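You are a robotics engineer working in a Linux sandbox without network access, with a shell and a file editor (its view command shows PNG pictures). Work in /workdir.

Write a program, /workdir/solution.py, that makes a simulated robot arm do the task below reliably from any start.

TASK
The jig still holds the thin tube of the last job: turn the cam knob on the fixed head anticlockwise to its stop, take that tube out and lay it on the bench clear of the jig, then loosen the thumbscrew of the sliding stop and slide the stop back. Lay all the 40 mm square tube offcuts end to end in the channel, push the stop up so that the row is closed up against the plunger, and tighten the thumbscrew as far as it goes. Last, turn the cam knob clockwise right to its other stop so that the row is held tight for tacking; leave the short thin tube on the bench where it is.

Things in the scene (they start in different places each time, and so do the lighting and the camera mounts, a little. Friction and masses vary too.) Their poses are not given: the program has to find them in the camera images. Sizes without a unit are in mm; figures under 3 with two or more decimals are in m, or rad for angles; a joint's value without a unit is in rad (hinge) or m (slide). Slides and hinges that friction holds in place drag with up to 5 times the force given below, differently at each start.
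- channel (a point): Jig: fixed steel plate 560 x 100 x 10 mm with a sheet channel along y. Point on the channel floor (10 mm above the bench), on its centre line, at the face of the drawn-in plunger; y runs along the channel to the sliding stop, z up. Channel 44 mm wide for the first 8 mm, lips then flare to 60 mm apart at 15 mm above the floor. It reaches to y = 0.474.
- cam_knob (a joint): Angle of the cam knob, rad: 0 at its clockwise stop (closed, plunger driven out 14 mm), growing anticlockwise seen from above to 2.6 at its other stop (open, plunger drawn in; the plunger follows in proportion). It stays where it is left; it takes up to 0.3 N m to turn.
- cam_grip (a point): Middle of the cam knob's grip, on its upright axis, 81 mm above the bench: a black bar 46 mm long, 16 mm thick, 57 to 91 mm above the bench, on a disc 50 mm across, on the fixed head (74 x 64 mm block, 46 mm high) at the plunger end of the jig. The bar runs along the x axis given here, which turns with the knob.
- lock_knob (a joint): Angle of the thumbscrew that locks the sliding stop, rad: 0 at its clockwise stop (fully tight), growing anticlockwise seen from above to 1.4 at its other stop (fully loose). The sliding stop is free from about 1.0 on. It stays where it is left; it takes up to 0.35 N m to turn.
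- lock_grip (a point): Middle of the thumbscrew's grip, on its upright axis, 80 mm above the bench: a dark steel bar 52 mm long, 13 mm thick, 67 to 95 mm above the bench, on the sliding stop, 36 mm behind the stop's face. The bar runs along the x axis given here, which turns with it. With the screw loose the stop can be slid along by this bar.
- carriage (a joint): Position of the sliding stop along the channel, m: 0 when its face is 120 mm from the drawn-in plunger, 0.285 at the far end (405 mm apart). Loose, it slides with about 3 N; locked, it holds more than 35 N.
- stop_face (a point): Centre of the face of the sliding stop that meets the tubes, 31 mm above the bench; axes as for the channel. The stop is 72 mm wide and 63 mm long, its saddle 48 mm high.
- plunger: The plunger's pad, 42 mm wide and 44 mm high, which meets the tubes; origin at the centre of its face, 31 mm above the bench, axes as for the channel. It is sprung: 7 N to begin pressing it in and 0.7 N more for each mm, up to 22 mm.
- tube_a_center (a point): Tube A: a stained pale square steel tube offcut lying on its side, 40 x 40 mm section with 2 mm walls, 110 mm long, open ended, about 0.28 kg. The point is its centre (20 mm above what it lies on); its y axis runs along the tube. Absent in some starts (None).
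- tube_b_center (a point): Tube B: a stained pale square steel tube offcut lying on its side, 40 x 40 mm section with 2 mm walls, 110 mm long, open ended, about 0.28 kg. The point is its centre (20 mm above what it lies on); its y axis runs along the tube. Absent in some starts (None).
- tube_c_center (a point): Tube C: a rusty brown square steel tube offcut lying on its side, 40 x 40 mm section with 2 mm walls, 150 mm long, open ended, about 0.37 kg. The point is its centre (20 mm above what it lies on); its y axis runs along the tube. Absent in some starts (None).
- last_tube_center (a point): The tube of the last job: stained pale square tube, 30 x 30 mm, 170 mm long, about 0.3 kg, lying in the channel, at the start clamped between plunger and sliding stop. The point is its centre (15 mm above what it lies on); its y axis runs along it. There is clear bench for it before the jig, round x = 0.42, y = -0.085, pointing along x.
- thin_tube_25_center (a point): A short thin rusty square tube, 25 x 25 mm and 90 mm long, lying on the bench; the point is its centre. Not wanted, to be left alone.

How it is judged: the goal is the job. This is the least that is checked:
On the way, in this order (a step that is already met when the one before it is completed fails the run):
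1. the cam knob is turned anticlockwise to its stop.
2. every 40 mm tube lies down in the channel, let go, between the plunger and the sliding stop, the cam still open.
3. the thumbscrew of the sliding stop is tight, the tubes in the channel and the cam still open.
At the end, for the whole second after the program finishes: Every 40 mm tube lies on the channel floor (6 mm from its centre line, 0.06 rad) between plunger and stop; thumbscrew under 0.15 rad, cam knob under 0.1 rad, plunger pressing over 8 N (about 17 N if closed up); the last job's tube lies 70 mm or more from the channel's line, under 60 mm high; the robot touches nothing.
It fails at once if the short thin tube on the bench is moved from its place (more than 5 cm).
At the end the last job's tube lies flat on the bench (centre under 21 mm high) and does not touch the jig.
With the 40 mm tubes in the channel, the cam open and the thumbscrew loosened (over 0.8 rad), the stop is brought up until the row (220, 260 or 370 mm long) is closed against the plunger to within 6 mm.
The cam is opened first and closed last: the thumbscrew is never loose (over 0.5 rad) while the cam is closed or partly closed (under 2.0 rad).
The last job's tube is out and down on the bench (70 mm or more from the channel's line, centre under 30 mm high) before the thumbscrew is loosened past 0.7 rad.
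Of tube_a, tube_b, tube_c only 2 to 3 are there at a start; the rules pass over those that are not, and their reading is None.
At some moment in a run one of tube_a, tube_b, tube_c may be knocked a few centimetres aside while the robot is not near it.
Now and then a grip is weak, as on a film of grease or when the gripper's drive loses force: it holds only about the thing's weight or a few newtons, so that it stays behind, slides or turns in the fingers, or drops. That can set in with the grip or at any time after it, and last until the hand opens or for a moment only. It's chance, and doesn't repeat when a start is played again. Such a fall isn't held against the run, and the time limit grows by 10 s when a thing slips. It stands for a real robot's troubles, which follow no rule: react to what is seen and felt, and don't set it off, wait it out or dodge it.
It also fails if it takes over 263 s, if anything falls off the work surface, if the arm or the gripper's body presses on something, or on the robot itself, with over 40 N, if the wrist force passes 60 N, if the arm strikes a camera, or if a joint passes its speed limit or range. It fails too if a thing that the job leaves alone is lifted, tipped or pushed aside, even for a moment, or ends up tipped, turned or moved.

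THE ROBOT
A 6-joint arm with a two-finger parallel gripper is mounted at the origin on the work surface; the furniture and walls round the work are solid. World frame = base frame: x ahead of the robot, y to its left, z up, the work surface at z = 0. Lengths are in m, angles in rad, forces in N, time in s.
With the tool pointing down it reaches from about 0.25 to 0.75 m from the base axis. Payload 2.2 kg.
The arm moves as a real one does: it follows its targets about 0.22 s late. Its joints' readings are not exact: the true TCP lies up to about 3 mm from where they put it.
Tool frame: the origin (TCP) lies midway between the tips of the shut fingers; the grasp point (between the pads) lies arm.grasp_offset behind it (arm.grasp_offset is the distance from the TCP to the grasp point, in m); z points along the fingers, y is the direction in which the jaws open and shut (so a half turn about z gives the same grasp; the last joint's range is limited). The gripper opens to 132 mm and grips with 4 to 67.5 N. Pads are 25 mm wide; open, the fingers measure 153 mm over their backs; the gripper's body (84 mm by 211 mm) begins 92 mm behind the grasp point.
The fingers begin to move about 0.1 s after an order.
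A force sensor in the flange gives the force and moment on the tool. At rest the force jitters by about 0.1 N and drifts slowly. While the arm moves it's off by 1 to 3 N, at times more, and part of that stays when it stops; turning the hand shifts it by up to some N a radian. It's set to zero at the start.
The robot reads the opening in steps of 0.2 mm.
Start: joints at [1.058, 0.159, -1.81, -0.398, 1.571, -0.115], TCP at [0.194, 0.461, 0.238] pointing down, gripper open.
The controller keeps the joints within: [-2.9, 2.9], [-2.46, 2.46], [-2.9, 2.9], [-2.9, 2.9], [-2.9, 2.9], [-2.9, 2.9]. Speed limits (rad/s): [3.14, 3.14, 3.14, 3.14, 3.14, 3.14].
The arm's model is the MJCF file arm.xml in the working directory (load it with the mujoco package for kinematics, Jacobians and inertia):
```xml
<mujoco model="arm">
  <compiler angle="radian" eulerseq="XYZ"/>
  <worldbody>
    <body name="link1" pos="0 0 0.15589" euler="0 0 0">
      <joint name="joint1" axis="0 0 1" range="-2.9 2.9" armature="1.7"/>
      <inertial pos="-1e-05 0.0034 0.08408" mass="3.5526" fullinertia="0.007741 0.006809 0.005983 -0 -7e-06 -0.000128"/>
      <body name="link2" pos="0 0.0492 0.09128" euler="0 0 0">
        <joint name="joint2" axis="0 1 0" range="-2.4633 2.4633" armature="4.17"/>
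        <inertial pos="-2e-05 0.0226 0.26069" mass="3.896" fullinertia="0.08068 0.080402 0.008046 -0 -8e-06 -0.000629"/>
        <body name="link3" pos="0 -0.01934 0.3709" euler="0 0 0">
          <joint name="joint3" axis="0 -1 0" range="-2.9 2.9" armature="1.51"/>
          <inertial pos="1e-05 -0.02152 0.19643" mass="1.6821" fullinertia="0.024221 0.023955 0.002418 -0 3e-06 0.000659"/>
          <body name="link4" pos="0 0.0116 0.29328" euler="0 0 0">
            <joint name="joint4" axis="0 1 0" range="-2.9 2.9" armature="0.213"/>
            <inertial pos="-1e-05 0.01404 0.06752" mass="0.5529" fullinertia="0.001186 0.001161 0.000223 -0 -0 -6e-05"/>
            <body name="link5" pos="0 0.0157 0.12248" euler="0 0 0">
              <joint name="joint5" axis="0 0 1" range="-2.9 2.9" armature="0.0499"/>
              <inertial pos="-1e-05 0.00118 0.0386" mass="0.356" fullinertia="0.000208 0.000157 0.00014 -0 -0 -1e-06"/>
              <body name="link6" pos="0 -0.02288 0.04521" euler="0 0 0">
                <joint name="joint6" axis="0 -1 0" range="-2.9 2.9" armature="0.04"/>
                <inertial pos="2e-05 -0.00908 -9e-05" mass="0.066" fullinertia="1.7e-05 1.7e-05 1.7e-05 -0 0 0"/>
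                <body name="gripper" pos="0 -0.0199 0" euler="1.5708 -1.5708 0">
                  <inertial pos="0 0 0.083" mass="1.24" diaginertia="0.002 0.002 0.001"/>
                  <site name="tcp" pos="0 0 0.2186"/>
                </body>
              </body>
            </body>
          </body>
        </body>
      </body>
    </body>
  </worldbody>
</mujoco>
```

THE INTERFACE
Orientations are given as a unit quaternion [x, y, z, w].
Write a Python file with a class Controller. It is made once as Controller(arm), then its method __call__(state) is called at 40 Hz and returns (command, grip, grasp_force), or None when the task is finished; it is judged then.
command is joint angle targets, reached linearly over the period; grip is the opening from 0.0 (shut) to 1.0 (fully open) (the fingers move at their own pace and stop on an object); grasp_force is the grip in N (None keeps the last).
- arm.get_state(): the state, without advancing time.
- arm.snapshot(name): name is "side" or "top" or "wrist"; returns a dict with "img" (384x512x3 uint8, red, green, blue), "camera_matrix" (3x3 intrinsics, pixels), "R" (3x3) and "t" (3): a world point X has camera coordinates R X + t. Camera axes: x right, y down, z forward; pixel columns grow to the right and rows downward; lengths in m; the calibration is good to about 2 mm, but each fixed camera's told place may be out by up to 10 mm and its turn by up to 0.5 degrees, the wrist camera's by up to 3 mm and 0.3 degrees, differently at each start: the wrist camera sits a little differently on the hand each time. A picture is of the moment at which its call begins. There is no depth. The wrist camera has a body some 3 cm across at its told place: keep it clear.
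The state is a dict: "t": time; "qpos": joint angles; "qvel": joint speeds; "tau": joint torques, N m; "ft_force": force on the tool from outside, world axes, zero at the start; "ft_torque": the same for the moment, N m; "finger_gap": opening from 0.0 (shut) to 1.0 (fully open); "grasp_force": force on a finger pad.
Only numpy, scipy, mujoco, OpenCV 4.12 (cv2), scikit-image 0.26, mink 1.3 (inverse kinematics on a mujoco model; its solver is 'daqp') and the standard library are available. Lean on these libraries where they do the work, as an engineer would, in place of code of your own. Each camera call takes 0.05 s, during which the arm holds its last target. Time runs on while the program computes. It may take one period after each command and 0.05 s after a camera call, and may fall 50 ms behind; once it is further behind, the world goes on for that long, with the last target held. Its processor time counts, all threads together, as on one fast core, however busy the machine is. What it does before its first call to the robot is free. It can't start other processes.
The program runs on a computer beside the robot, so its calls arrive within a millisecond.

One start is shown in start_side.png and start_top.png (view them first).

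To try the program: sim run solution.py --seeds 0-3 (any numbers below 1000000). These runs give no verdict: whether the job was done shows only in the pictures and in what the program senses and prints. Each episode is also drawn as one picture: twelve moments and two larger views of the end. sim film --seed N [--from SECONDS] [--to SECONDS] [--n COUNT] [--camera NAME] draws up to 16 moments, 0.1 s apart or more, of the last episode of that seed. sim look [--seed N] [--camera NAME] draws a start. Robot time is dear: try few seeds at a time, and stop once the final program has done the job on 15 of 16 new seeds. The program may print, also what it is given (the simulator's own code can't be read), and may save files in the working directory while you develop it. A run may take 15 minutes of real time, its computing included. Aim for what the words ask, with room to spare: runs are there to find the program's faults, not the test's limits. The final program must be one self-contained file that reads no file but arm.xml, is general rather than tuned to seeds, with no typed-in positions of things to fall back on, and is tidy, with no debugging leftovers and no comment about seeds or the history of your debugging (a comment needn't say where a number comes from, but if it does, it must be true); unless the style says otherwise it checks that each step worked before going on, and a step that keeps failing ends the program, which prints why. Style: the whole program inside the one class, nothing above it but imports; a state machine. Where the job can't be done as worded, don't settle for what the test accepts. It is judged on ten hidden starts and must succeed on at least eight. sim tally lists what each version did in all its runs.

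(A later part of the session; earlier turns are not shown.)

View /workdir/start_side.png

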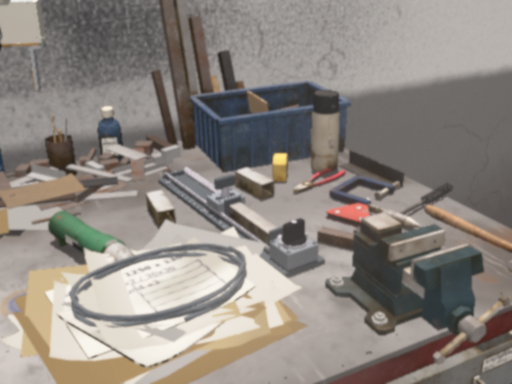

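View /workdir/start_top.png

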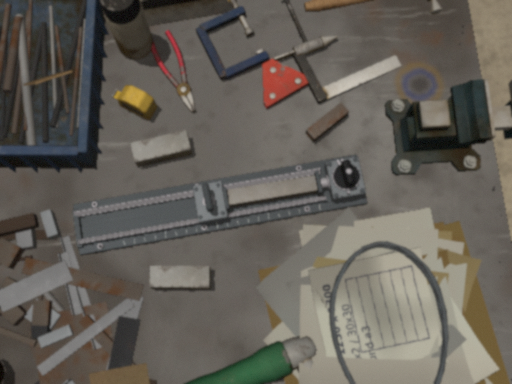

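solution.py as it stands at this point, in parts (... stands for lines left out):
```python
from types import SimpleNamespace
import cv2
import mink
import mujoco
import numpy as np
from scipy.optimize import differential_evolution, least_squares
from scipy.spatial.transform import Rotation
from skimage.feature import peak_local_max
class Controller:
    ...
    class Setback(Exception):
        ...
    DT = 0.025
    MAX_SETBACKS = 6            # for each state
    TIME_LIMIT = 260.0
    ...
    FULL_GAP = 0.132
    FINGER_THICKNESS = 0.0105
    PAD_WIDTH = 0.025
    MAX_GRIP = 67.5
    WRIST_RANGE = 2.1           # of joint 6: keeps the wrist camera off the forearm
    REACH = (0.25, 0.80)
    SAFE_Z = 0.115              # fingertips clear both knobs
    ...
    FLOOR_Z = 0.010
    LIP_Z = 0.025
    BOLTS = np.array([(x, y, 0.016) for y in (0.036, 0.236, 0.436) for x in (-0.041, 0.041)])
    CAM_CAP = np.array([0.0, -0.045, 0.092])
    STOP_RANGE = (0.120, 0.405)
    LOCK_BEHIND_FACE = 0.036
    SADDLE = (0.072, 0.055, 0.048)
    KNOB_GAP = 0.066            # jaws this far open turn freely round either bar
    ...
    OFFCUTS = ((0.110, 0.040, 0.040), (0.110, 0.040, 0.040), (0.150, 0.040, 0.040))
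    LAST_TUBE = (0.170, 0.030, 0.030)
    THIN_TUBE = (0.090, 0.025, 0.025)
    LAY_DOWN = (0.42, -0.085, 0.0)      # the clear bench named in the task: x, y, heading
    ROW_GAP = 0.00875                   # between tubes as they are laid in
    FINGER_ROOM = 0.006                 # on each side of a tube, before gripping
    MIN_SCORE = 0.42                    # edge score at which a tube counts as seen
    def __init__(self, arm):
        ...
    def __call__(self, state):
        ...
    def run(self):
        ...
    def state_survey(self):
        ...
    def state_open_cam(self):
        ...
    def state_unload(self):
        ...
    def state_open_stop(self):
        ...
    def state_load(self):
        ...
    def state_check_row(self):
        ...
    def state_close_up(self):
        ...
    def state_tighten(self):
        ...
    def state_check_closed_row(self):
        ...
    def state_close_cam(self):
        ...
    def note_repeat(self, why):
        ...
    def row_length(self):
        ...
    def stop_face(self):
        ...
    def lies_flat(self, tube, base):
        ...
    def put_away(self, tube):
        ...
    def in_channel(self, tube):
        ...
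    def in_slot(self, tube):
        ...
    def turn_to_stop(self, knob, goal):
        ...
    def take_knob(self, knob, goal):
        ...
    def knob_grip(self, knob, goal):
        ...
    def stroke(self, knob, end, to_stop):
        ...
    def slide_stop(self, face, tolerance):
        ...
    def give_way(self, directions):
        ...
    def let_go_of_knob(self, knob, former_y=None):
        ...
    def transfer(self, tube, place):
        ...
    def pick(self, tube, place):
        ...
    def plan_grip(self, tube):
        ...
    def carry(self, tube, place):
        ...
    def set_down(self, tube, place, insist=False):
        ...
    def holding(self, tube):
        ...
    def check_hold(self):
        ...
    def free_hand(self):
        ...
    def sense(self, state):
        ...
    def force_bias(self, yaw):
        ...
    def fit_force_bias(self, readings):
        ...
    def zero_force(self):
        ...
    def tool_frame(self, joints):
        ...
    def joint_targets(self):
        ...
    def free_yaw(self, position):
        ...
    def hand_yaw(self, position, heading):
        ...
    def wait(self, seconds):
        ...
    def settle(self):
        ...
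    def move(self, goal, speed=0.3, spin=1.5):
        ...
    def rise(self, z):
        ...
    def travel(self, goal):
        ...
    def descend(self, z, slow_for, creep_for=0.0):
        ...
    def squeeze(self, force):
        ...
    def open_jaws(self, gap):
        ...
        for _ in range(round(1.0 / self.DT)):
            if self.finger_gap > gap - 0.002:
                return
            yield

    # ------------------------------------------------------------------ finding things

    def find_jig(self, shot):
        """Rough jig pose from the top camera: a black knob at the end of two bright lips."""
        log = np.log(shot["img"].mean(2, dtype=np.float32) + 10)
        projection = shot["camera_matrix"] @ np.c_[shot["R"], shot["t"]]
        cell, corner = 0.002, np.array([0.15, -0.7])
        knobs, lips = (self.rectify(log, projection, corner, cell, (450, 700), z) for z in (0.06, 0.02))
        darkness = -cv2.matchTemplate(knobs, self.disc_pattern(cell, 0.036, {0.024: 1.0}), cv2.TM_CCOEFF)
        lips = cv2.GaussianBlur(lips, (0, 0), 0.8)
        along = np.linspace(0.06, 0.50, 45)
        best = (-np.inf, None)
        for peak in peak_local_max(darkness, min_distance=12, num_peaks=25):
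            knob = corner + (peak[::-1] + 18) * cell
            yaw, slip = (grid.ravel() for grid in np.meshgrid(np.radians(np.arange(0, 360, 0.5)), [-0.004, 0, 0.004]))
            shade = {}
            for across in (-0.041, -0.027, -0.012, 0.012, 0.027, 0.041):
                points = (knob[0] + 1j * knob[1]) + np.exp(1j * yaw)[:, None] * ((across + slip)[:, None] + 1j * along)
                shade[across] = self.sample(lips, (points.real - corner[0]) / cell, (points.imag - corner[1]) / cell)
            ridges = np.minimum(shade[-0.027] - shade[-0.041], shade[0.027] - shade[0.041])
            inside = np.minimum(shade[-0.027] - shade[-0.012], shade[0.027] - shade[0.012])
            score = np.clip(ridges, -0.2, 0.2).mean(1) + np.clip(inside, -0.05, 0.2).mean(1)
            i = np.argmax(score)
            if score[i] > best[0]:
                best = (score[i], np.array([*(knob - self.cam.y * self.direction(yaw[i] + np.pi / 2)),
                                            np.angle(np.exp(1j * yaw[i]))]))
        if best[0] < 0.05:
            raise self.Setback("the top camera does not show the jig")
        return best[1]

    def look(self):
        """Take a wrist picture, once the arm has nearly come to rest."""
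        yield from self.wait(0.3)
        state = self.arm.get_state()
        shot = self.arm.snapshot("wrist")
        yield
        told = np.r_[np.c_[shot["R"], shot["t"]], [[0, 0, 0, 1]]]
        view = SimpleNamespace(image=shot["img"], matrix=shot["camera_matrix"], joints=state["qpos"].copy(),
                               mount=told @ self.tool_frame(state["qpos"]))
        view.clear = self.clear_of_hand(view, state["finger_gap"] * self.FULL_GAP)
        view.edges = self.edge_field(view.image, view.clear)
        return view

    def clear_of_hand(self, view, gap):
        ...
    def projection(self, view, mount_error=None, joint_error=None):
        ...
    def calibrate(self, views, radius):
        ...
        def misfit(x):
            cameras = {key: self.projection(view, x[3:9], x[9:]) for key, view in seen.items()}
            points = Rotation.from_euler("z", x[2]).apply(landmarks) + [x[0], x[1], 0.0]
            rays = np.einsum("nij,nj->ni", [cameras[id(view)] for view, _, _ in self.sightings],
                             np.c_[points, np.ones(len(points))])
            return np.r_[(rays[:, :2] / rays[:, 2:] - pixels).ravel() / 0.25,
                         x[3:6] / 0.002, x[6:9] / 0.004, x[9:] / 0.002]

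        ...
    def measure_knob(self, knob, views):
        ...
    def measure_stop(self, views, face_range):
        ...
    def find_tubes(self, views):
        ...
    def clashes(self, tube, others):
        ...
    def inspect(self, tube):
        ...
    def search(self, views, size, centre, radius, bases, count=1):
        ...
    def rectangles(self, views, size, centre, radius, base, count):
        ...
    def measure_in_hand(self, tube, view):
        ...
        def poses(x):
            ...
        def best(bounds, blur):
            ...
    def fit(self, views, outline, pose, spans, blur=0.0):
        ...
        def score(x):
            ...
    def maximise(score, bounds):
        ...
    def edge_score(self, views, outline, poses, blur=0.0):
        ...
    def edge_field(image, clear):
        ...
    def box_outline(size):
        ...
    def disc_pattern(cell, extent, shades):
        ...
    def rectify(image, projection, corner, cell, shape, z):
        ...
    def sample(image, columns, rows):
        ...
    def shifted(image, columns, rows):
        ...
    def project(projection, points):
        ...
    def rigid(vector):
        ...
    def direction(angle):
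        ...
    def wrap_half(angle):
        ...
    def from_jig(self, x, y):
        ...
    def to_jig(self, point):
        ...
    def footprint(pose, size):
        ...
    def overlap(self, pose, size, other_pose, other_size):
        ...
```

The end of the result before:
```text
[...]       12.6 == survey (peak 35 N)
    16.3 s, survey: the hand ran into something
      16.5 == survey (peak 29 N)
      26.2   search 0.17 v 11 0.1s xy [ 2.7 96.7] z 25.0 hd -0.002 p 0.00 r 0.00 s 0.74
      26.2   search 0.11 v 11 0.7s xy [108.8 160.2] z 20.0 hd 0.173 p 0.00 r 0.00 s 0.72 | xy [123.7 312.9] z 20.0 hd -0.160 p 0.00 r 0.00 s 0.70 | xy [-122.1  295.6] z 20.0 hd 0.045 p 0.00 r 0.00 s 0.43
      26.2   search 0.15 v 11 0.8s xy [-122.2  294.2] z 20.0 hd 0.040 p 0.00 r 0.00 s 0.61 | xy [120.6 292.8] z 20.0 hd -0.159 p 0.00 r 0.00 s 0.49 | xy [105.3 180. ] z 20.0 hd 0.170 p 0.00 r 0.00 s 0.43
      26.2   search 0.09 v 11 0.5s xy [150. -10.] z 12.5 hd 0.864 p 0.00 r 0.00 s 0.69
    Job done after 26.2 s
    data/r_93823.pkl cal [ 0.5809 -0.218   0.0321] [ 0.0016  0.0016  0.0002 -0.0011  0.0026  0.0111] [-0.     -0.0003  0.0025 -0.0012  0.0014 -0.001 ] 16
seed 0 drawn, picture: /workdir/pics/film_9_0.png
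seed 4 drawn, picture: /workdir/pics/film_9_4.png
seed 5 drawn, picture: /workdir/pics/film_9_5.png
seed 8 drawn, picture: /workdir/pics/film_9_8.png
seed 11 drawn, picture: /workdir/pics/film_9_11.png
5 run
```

```bash
cd /workdir; mkdir -p tops; for i in $(seq 4 15); do cp pics/look_$i.png tops/t$((i-1)).png; done; for s in $(seq 15 50); do f=$(sim look --seed $s --camera top | awk '{print $2}'); cp $f tops/t$s.png; done
cat > dev/tj.py <<'E'
import sys,pickle,glob,cv2,numpy as np,time
sys.path.insert(0,'.');from solution import Controller
c=Controller(None);top=pickle.load(open('data/p0.pkl','rb'))['top'];ims=[]
for f in sorted(glob.glob('tops/*.png')):
    img=cv2.imread(f);t=time.time()
    try: c.jig=c.find_jig(dict(top,img=img[:,:,::-1].copy()))
    except Exception as e: print(f,e);continue
    print(f,np.round(c.jig,3),'%.2f'%(time.time()-t))
    P=top['camera_matrix']@np.c_[top['R'],top['t']]
    a,b=[tuple(c.project(P,np.r_[c.from_jig(0,y),.03]).astype(int)) for y in (-.045,.47)]
    cv2.line(img,a,b,(0,0,255),1);cv2.circle(img,a,4,(0,255,0),-1);ims.append(cv2.resize(img[60:330,50:430],None,fx=.66,fy=.66))
while len(ims)%6: ims.append(ims[0]*0)
cv2.imwrite('m.png',np.vstack([np.hstack(ims[i:i+6]) for i in range(0,len(ims),6)]))
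E
python3 dev/tj.py | head -14
python3 - <<'E'
import pickle,numpy as np,glob
np.set_printoptions(precision=4,suppress=True)
for f in glob.glob('/workdir/data/r_*'):
    t=pickle.load(open(f,'rb'))['top'];print(t['camera_matrix'].ravel(),-t['R'].T@t['t'])
E
```

View /workdir/m.png

```text
tops/t10.png [ 0.643 -0.19   0.166] 0.20
tops/t11.png [ 0.571 -0.207  0.017] 0.21
tops/t12.png [ 0.599 -0.165  0.026] 0.23
tops/t13.png [ 0.576  0.391 -3.063] 0.21
tops/t14.png [ 0.629 -0.208  0.157] 0.22
tops/t15.png [ 0.605 -0.191 -0.026] 0.20
tops/t16.png [ 0.587  0.391 -3.072] 0.21
tops/t17.png [ 0.641 -0.227  0.105] 0.19
tops/t18.png [ 0.597 -0.197 -0.026] 0.20
tops/t19.png [ 0.6   -0.169  0.035] 0.20
tops/t20.png [ 0.618 -0.185  0.131] 0.19
tops/t21.png [ 0.509 -0.546 -1.562] 0.19
tops/t22.png [ 0.515  0.388 -2.976] 0.19
tops/t23.png [ 0.638 -0.194  0.175] 0.21
[715.0323   0.     254.5662   0.     715.0323 190.3955   0.       0.
   1.    ] [ 0.2882 -0.0679  1.3559]
[715.0323   0.     254.5662   0.     715.0323 190.3955   0.       0.
   1.    ] [ 0.2883 -0.0618  1.3782]
[715.0323   0.     254.5662   0.     715.0323 190.3955   0.       0.
   1.    ] [ 0.2895 -0.0664  1.3824]
```

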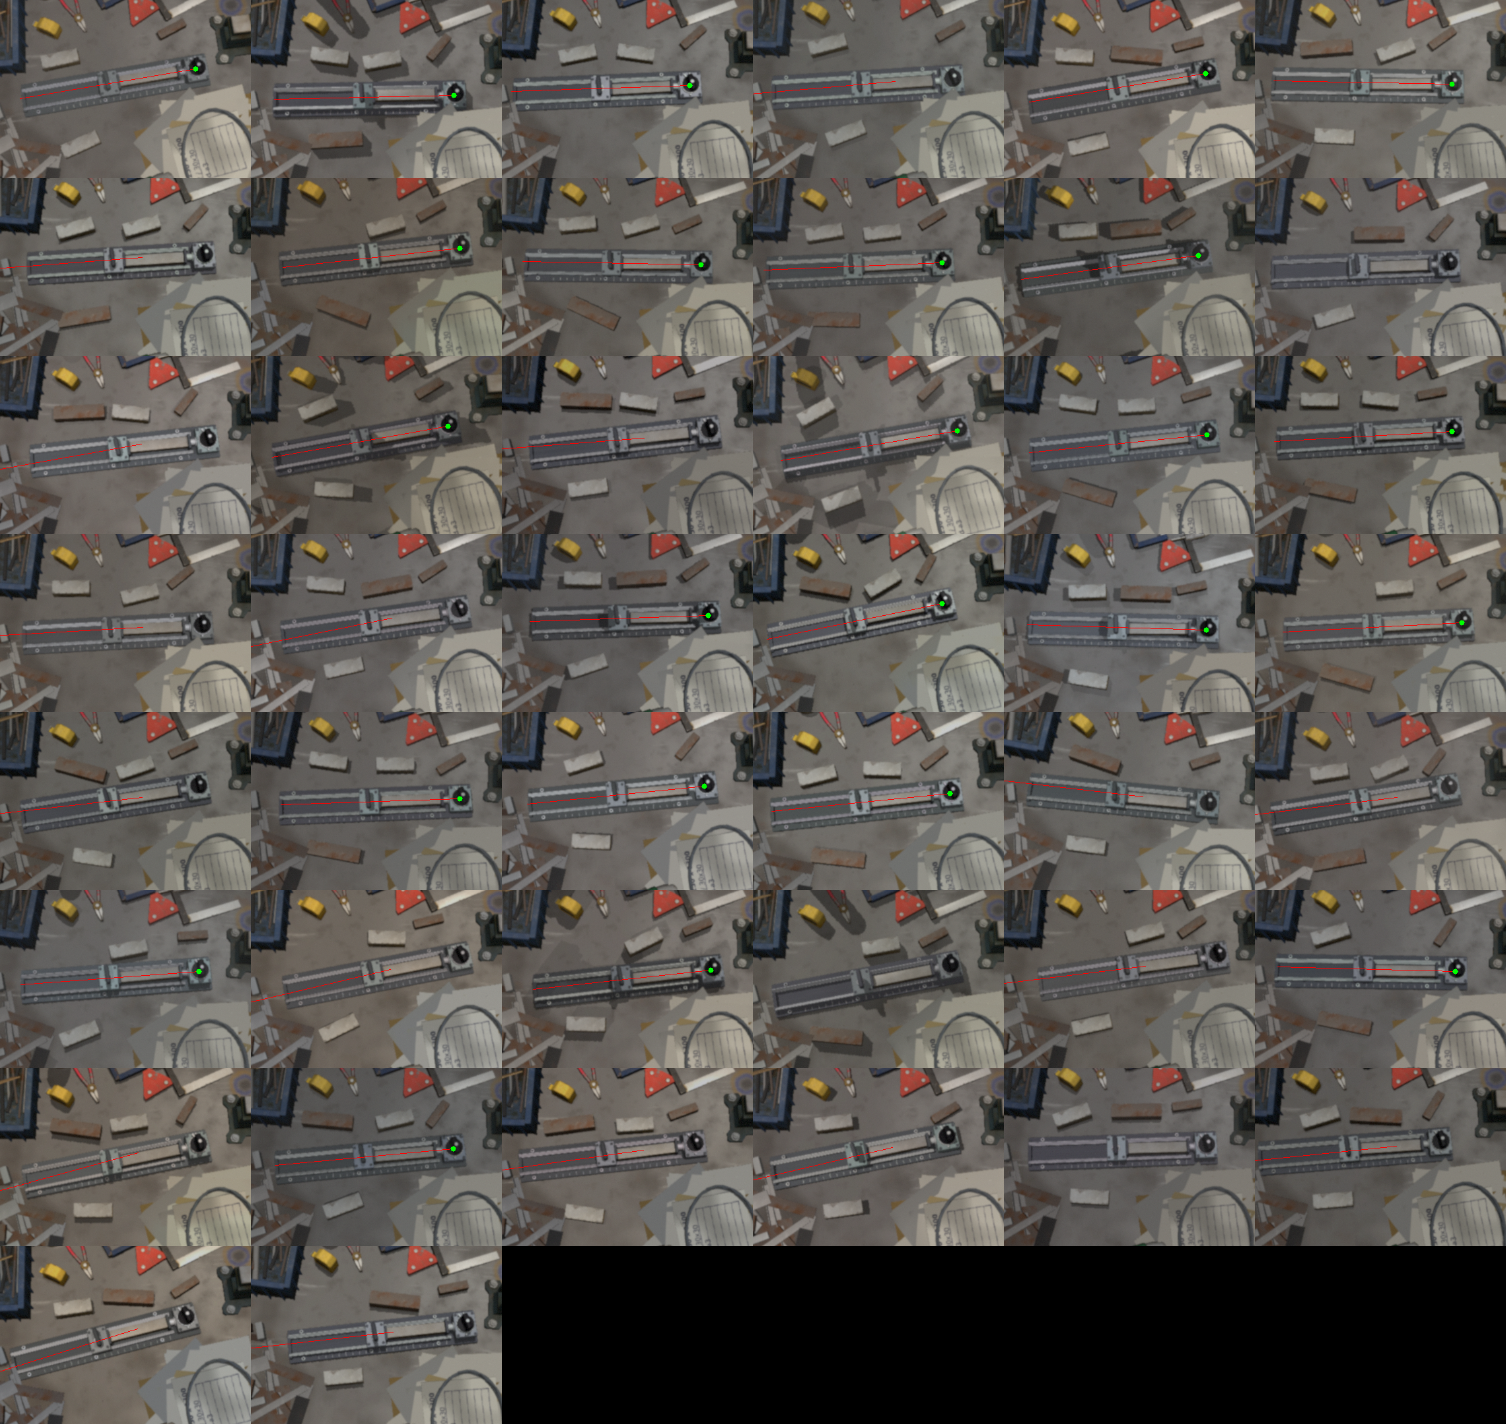

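```bash
cd /workdir; cat > dev/ed.py <<'E'
import re
def sub(old,new,f='solution.py'):
    s=open(f).read(); assert s.count(old)==1,(s.count(old),old); open(f,'w').write(s.replace(old,new))
def meth(name,new,f='solution.py'):
    s=open(f).read(); m=re.search(r'    def %s\(.*?(?=\n\n    (def |@|# ---)|\Z)'%name,s,re.S); assert m,name
    open(f,'w').write(s[:m.start()]+new.strip('\n')+s[m.end():])
E
python3 - <<'E'
import sys;sys.path.insert(0,'dev')
from ed import *
meth('find_jig','''
    def find_jig(self, shot):
        """Rough jig pose from the top camera, by matching a sketch of the loaded jig at every yaw."""
        cell, size = 0.004, 300
        x, y = np.meshgrid(np.arange(-64, 65) / 1000, np.arange(-96, 497) / 1000)
        sketch = np.zeros(x.shape, np.float32)
        for inner, outer, start, end, shade in ((0.0, 0.050, -0.082, 0.478, -0.3),      # plate
                                                (0.022, 0.031, 0.0, 0.474, 0.15),       # lips
                                                (0.0, 0.037, -0.077, -0.013, 0.15),     # head
                                                (0.0, 0.015, 0.014, 0.183, 0.4),        # last job's tube
                                                (0.0, 0.036, 0.191, 0.246, 0.1)):       # stop
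            sketch[(inner <= abs(x)) & (abs(x) <= outer) & (start < y) & (y < end)] = shade
        sketch[np.hypot(x, y - self.cam.y) < 0.025] = -0.9
        sketch = cv2.GaussianBlur(sketch, (0, 0), 3.0)[::4, ::4]

        log = np.log(shot["img"].mean(2, dtype=np.float32) + 20)
        log = cv2.GaussianBlur(log, (0, 0), 0.7) - np.median(log)
        projection = shot["camera_matrix"] @ np.c_[shot["R"], shot["t"]]
        middle = np.linalg.solve(projection[:, [0, 1, 3]], [*shot["camera_matrix"][:2, 2], 1.0])

        def match(yaw):
            frame = self.rigid([*(middle[:2] / middle[2]), 0.0, 0.0, 0.0, yaw])
            corner = np.full(2, -size * cell / 2)
            plan = self.rectify(log, projection @ frame, corner, cell, (size, size), 0.025)
            scores = cv2.matchTemplate(plan + 0.01 * np.eye(size, dtype=np.float32), sketch, cv2.TM_CCOEFF_NORMED)
            _, score, _, spot = cv2.minMaxLoc(scores)
            origin = frame @ [*(corner + cell * np.array(spot) - [x[0, 0], y[0, 0]]), 0.0, 1.0]
            return score, origin[0], origin[1], yaw

        rough = max(map(match, np.radians(np.arange(-180, 180, 3))))[3]
        score, *pose = max(map(match, rough + np.radians(np.arange(-2.5, 2.6, 0.5))))
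        print(score)
        if score < 0.45:
            raise self.Setback("the top camera does not show the jig")
        return np.array(pose)
''')
sub("x[3:6] / 0.002, x[6:9] / 0.004, x[9:] / 0.002]","x[3:6] / 0.002, x[6:9] / 0.003, x[9:14] / 0.002, x[14] / 0.01]")
sub("plan + 0.01 * np.eye(size, dtype=np.float32)","plan")
E
python3 dev/tj.py | paste - - 
```

View /workdir/m.png

```text
1.0	tops/t10.png [ 1.112  0.123 -2.618] 0.32
0.9627532958984375	tops/t11.png [ 1.077 -0.264 -0.122] 0.31
1.0	tops/t12.png [ 1.104  0.055 -2.723] 0.31
0.9499847292900085	tops/t13.png [ 1.076 -0.034 -0.052] 0.32
0.9858332276344299	tops/t14.png [ 1.074 -0.123 -0.122] 0.34
1.0	tops/t15.png [ 1.077  0.006 -0.035] 0.29
0.9679089784622192	tops/t16.png [ 1.075 -0.212 -0.122] 0.34
1.0	tops/t17.png [ 1.075 -0.062 -0.052] 0.36
0.8125655651092529	tops/t18.png [ 1.065 -0.133 -0.017] 0.35
1.0	tops/t19.png [ 1.075 -0.299 -0.07 ] 0.34
0.6305694580078125	tops/t20.png [0.122 0.07  2.932] 0.35
1.0	tops/t21.png [ 1.089 -0.047 -0.087] 0.35
1.0	tops/t22.png [ 1.087 -0.252 -0.087] 0.35
0.938035249710083	tops/t23.png [ 1.084 -0.107 -0.07 ] 0.34
0.7722649574279785	tops/t24.png [ 1.107 -0.145 -0.157] 0.34
1.0	tops/t25.png [ 1.08  -0.159 -0.079] 0.35
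1.0	tops/t26.png [ 1.088 -0.111 -0.07 ] 0.30
0.9344877600669861	tops/t27.png [ 1.088 -0.007 -0.087] 0.30
1.0	tops/t28.png [ 1.097 -0.232 -0.157] 0.34
1.0	tops/t29.png [ 1.068 -0.17  -0.07 ] 0.32
0.9021867513656616	tops/t3.png [ 1.073 -0.175 -0.096] 0.33
0.9260857701301575	tops/t30.png [ 1.071  0.01  -0.061] 0.34
1.0	tops/t31.png [ 1.086 -0.238 -0.14 ] 0.35
1.0	tops/t32.png [ 1.075 -0.07  -0.07 ] 0.36
1.0	tops/t33.png [ 1.11  -0.188 -0.131] 0.35
1.0	tops/t34.png [ 1.076 -0.114 -0.052] 0.36
1.0	tops/t35.png [ 1.079 -0.231 -0.07 ] 0.34
1.0	tops/t36.png [ 1.106 -0.159 -0.122] 0.35
1.0	tops/t37.png [ 1.077 -0.167 -0.113] 0.35
1.0	tops/t38.png [ 1.096 -0.217 -0.105] 0.31
0.9738837480545044	tops/t39.png [ 1.065 -0.109 -0.017] 0.35
1.0	tops/t4.png [ 1.08  -0.26  -0.105] 0.34
0.9619342088699341	tops/t40.png [ 1.079 -0.192 -0.105] 0.36
1.0	tops/t41.png [ 1.097 -0.097 -0.096] 0.34
1.0	tops/t42.png [ 1.083 -0.18  -0.122] 0.35
1.0	tops/t43.png [ 1.082 -0.079 -0.087] 0.35
0.7520115375518799	tops/t44.png [ 1.077  0.006 -0.035] 0.35
1.0	tops/t45.png [ 1.083 -0.119 -0.079] 0.34
1.0	tops/t46.png [ 1.071 -0.126 -0.061] 0.36
1.0	tops/t47.png [ 1.098 -0.165 -0.096] 0.34
1.0	tops/t48.png [ 1.084 -0.26  -0.105] 0.32
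1.0	tops/t49.png [ 1.097 -0.04  -0.079] 0.33
1.0	tops/t5.png [ 1.082 -0.326 -0.14 ] 0.35
1.0	tops/t50.png [ 1.082 -0.007 -0.105] 0.35
1.0	tops/t6.png [ 1.071 -0.35  -0.07 ] 0.35
1.0	tops/t7.png [ 1.091 -0.076 -0.087] 0.35
0.9738837480545044	tops/t8.png [ 1.073 -0.224 -0.131] 0.37
0.9081615209579468	tops/t9.png [ 1.071 -0.327 -0.079] 0.35
```

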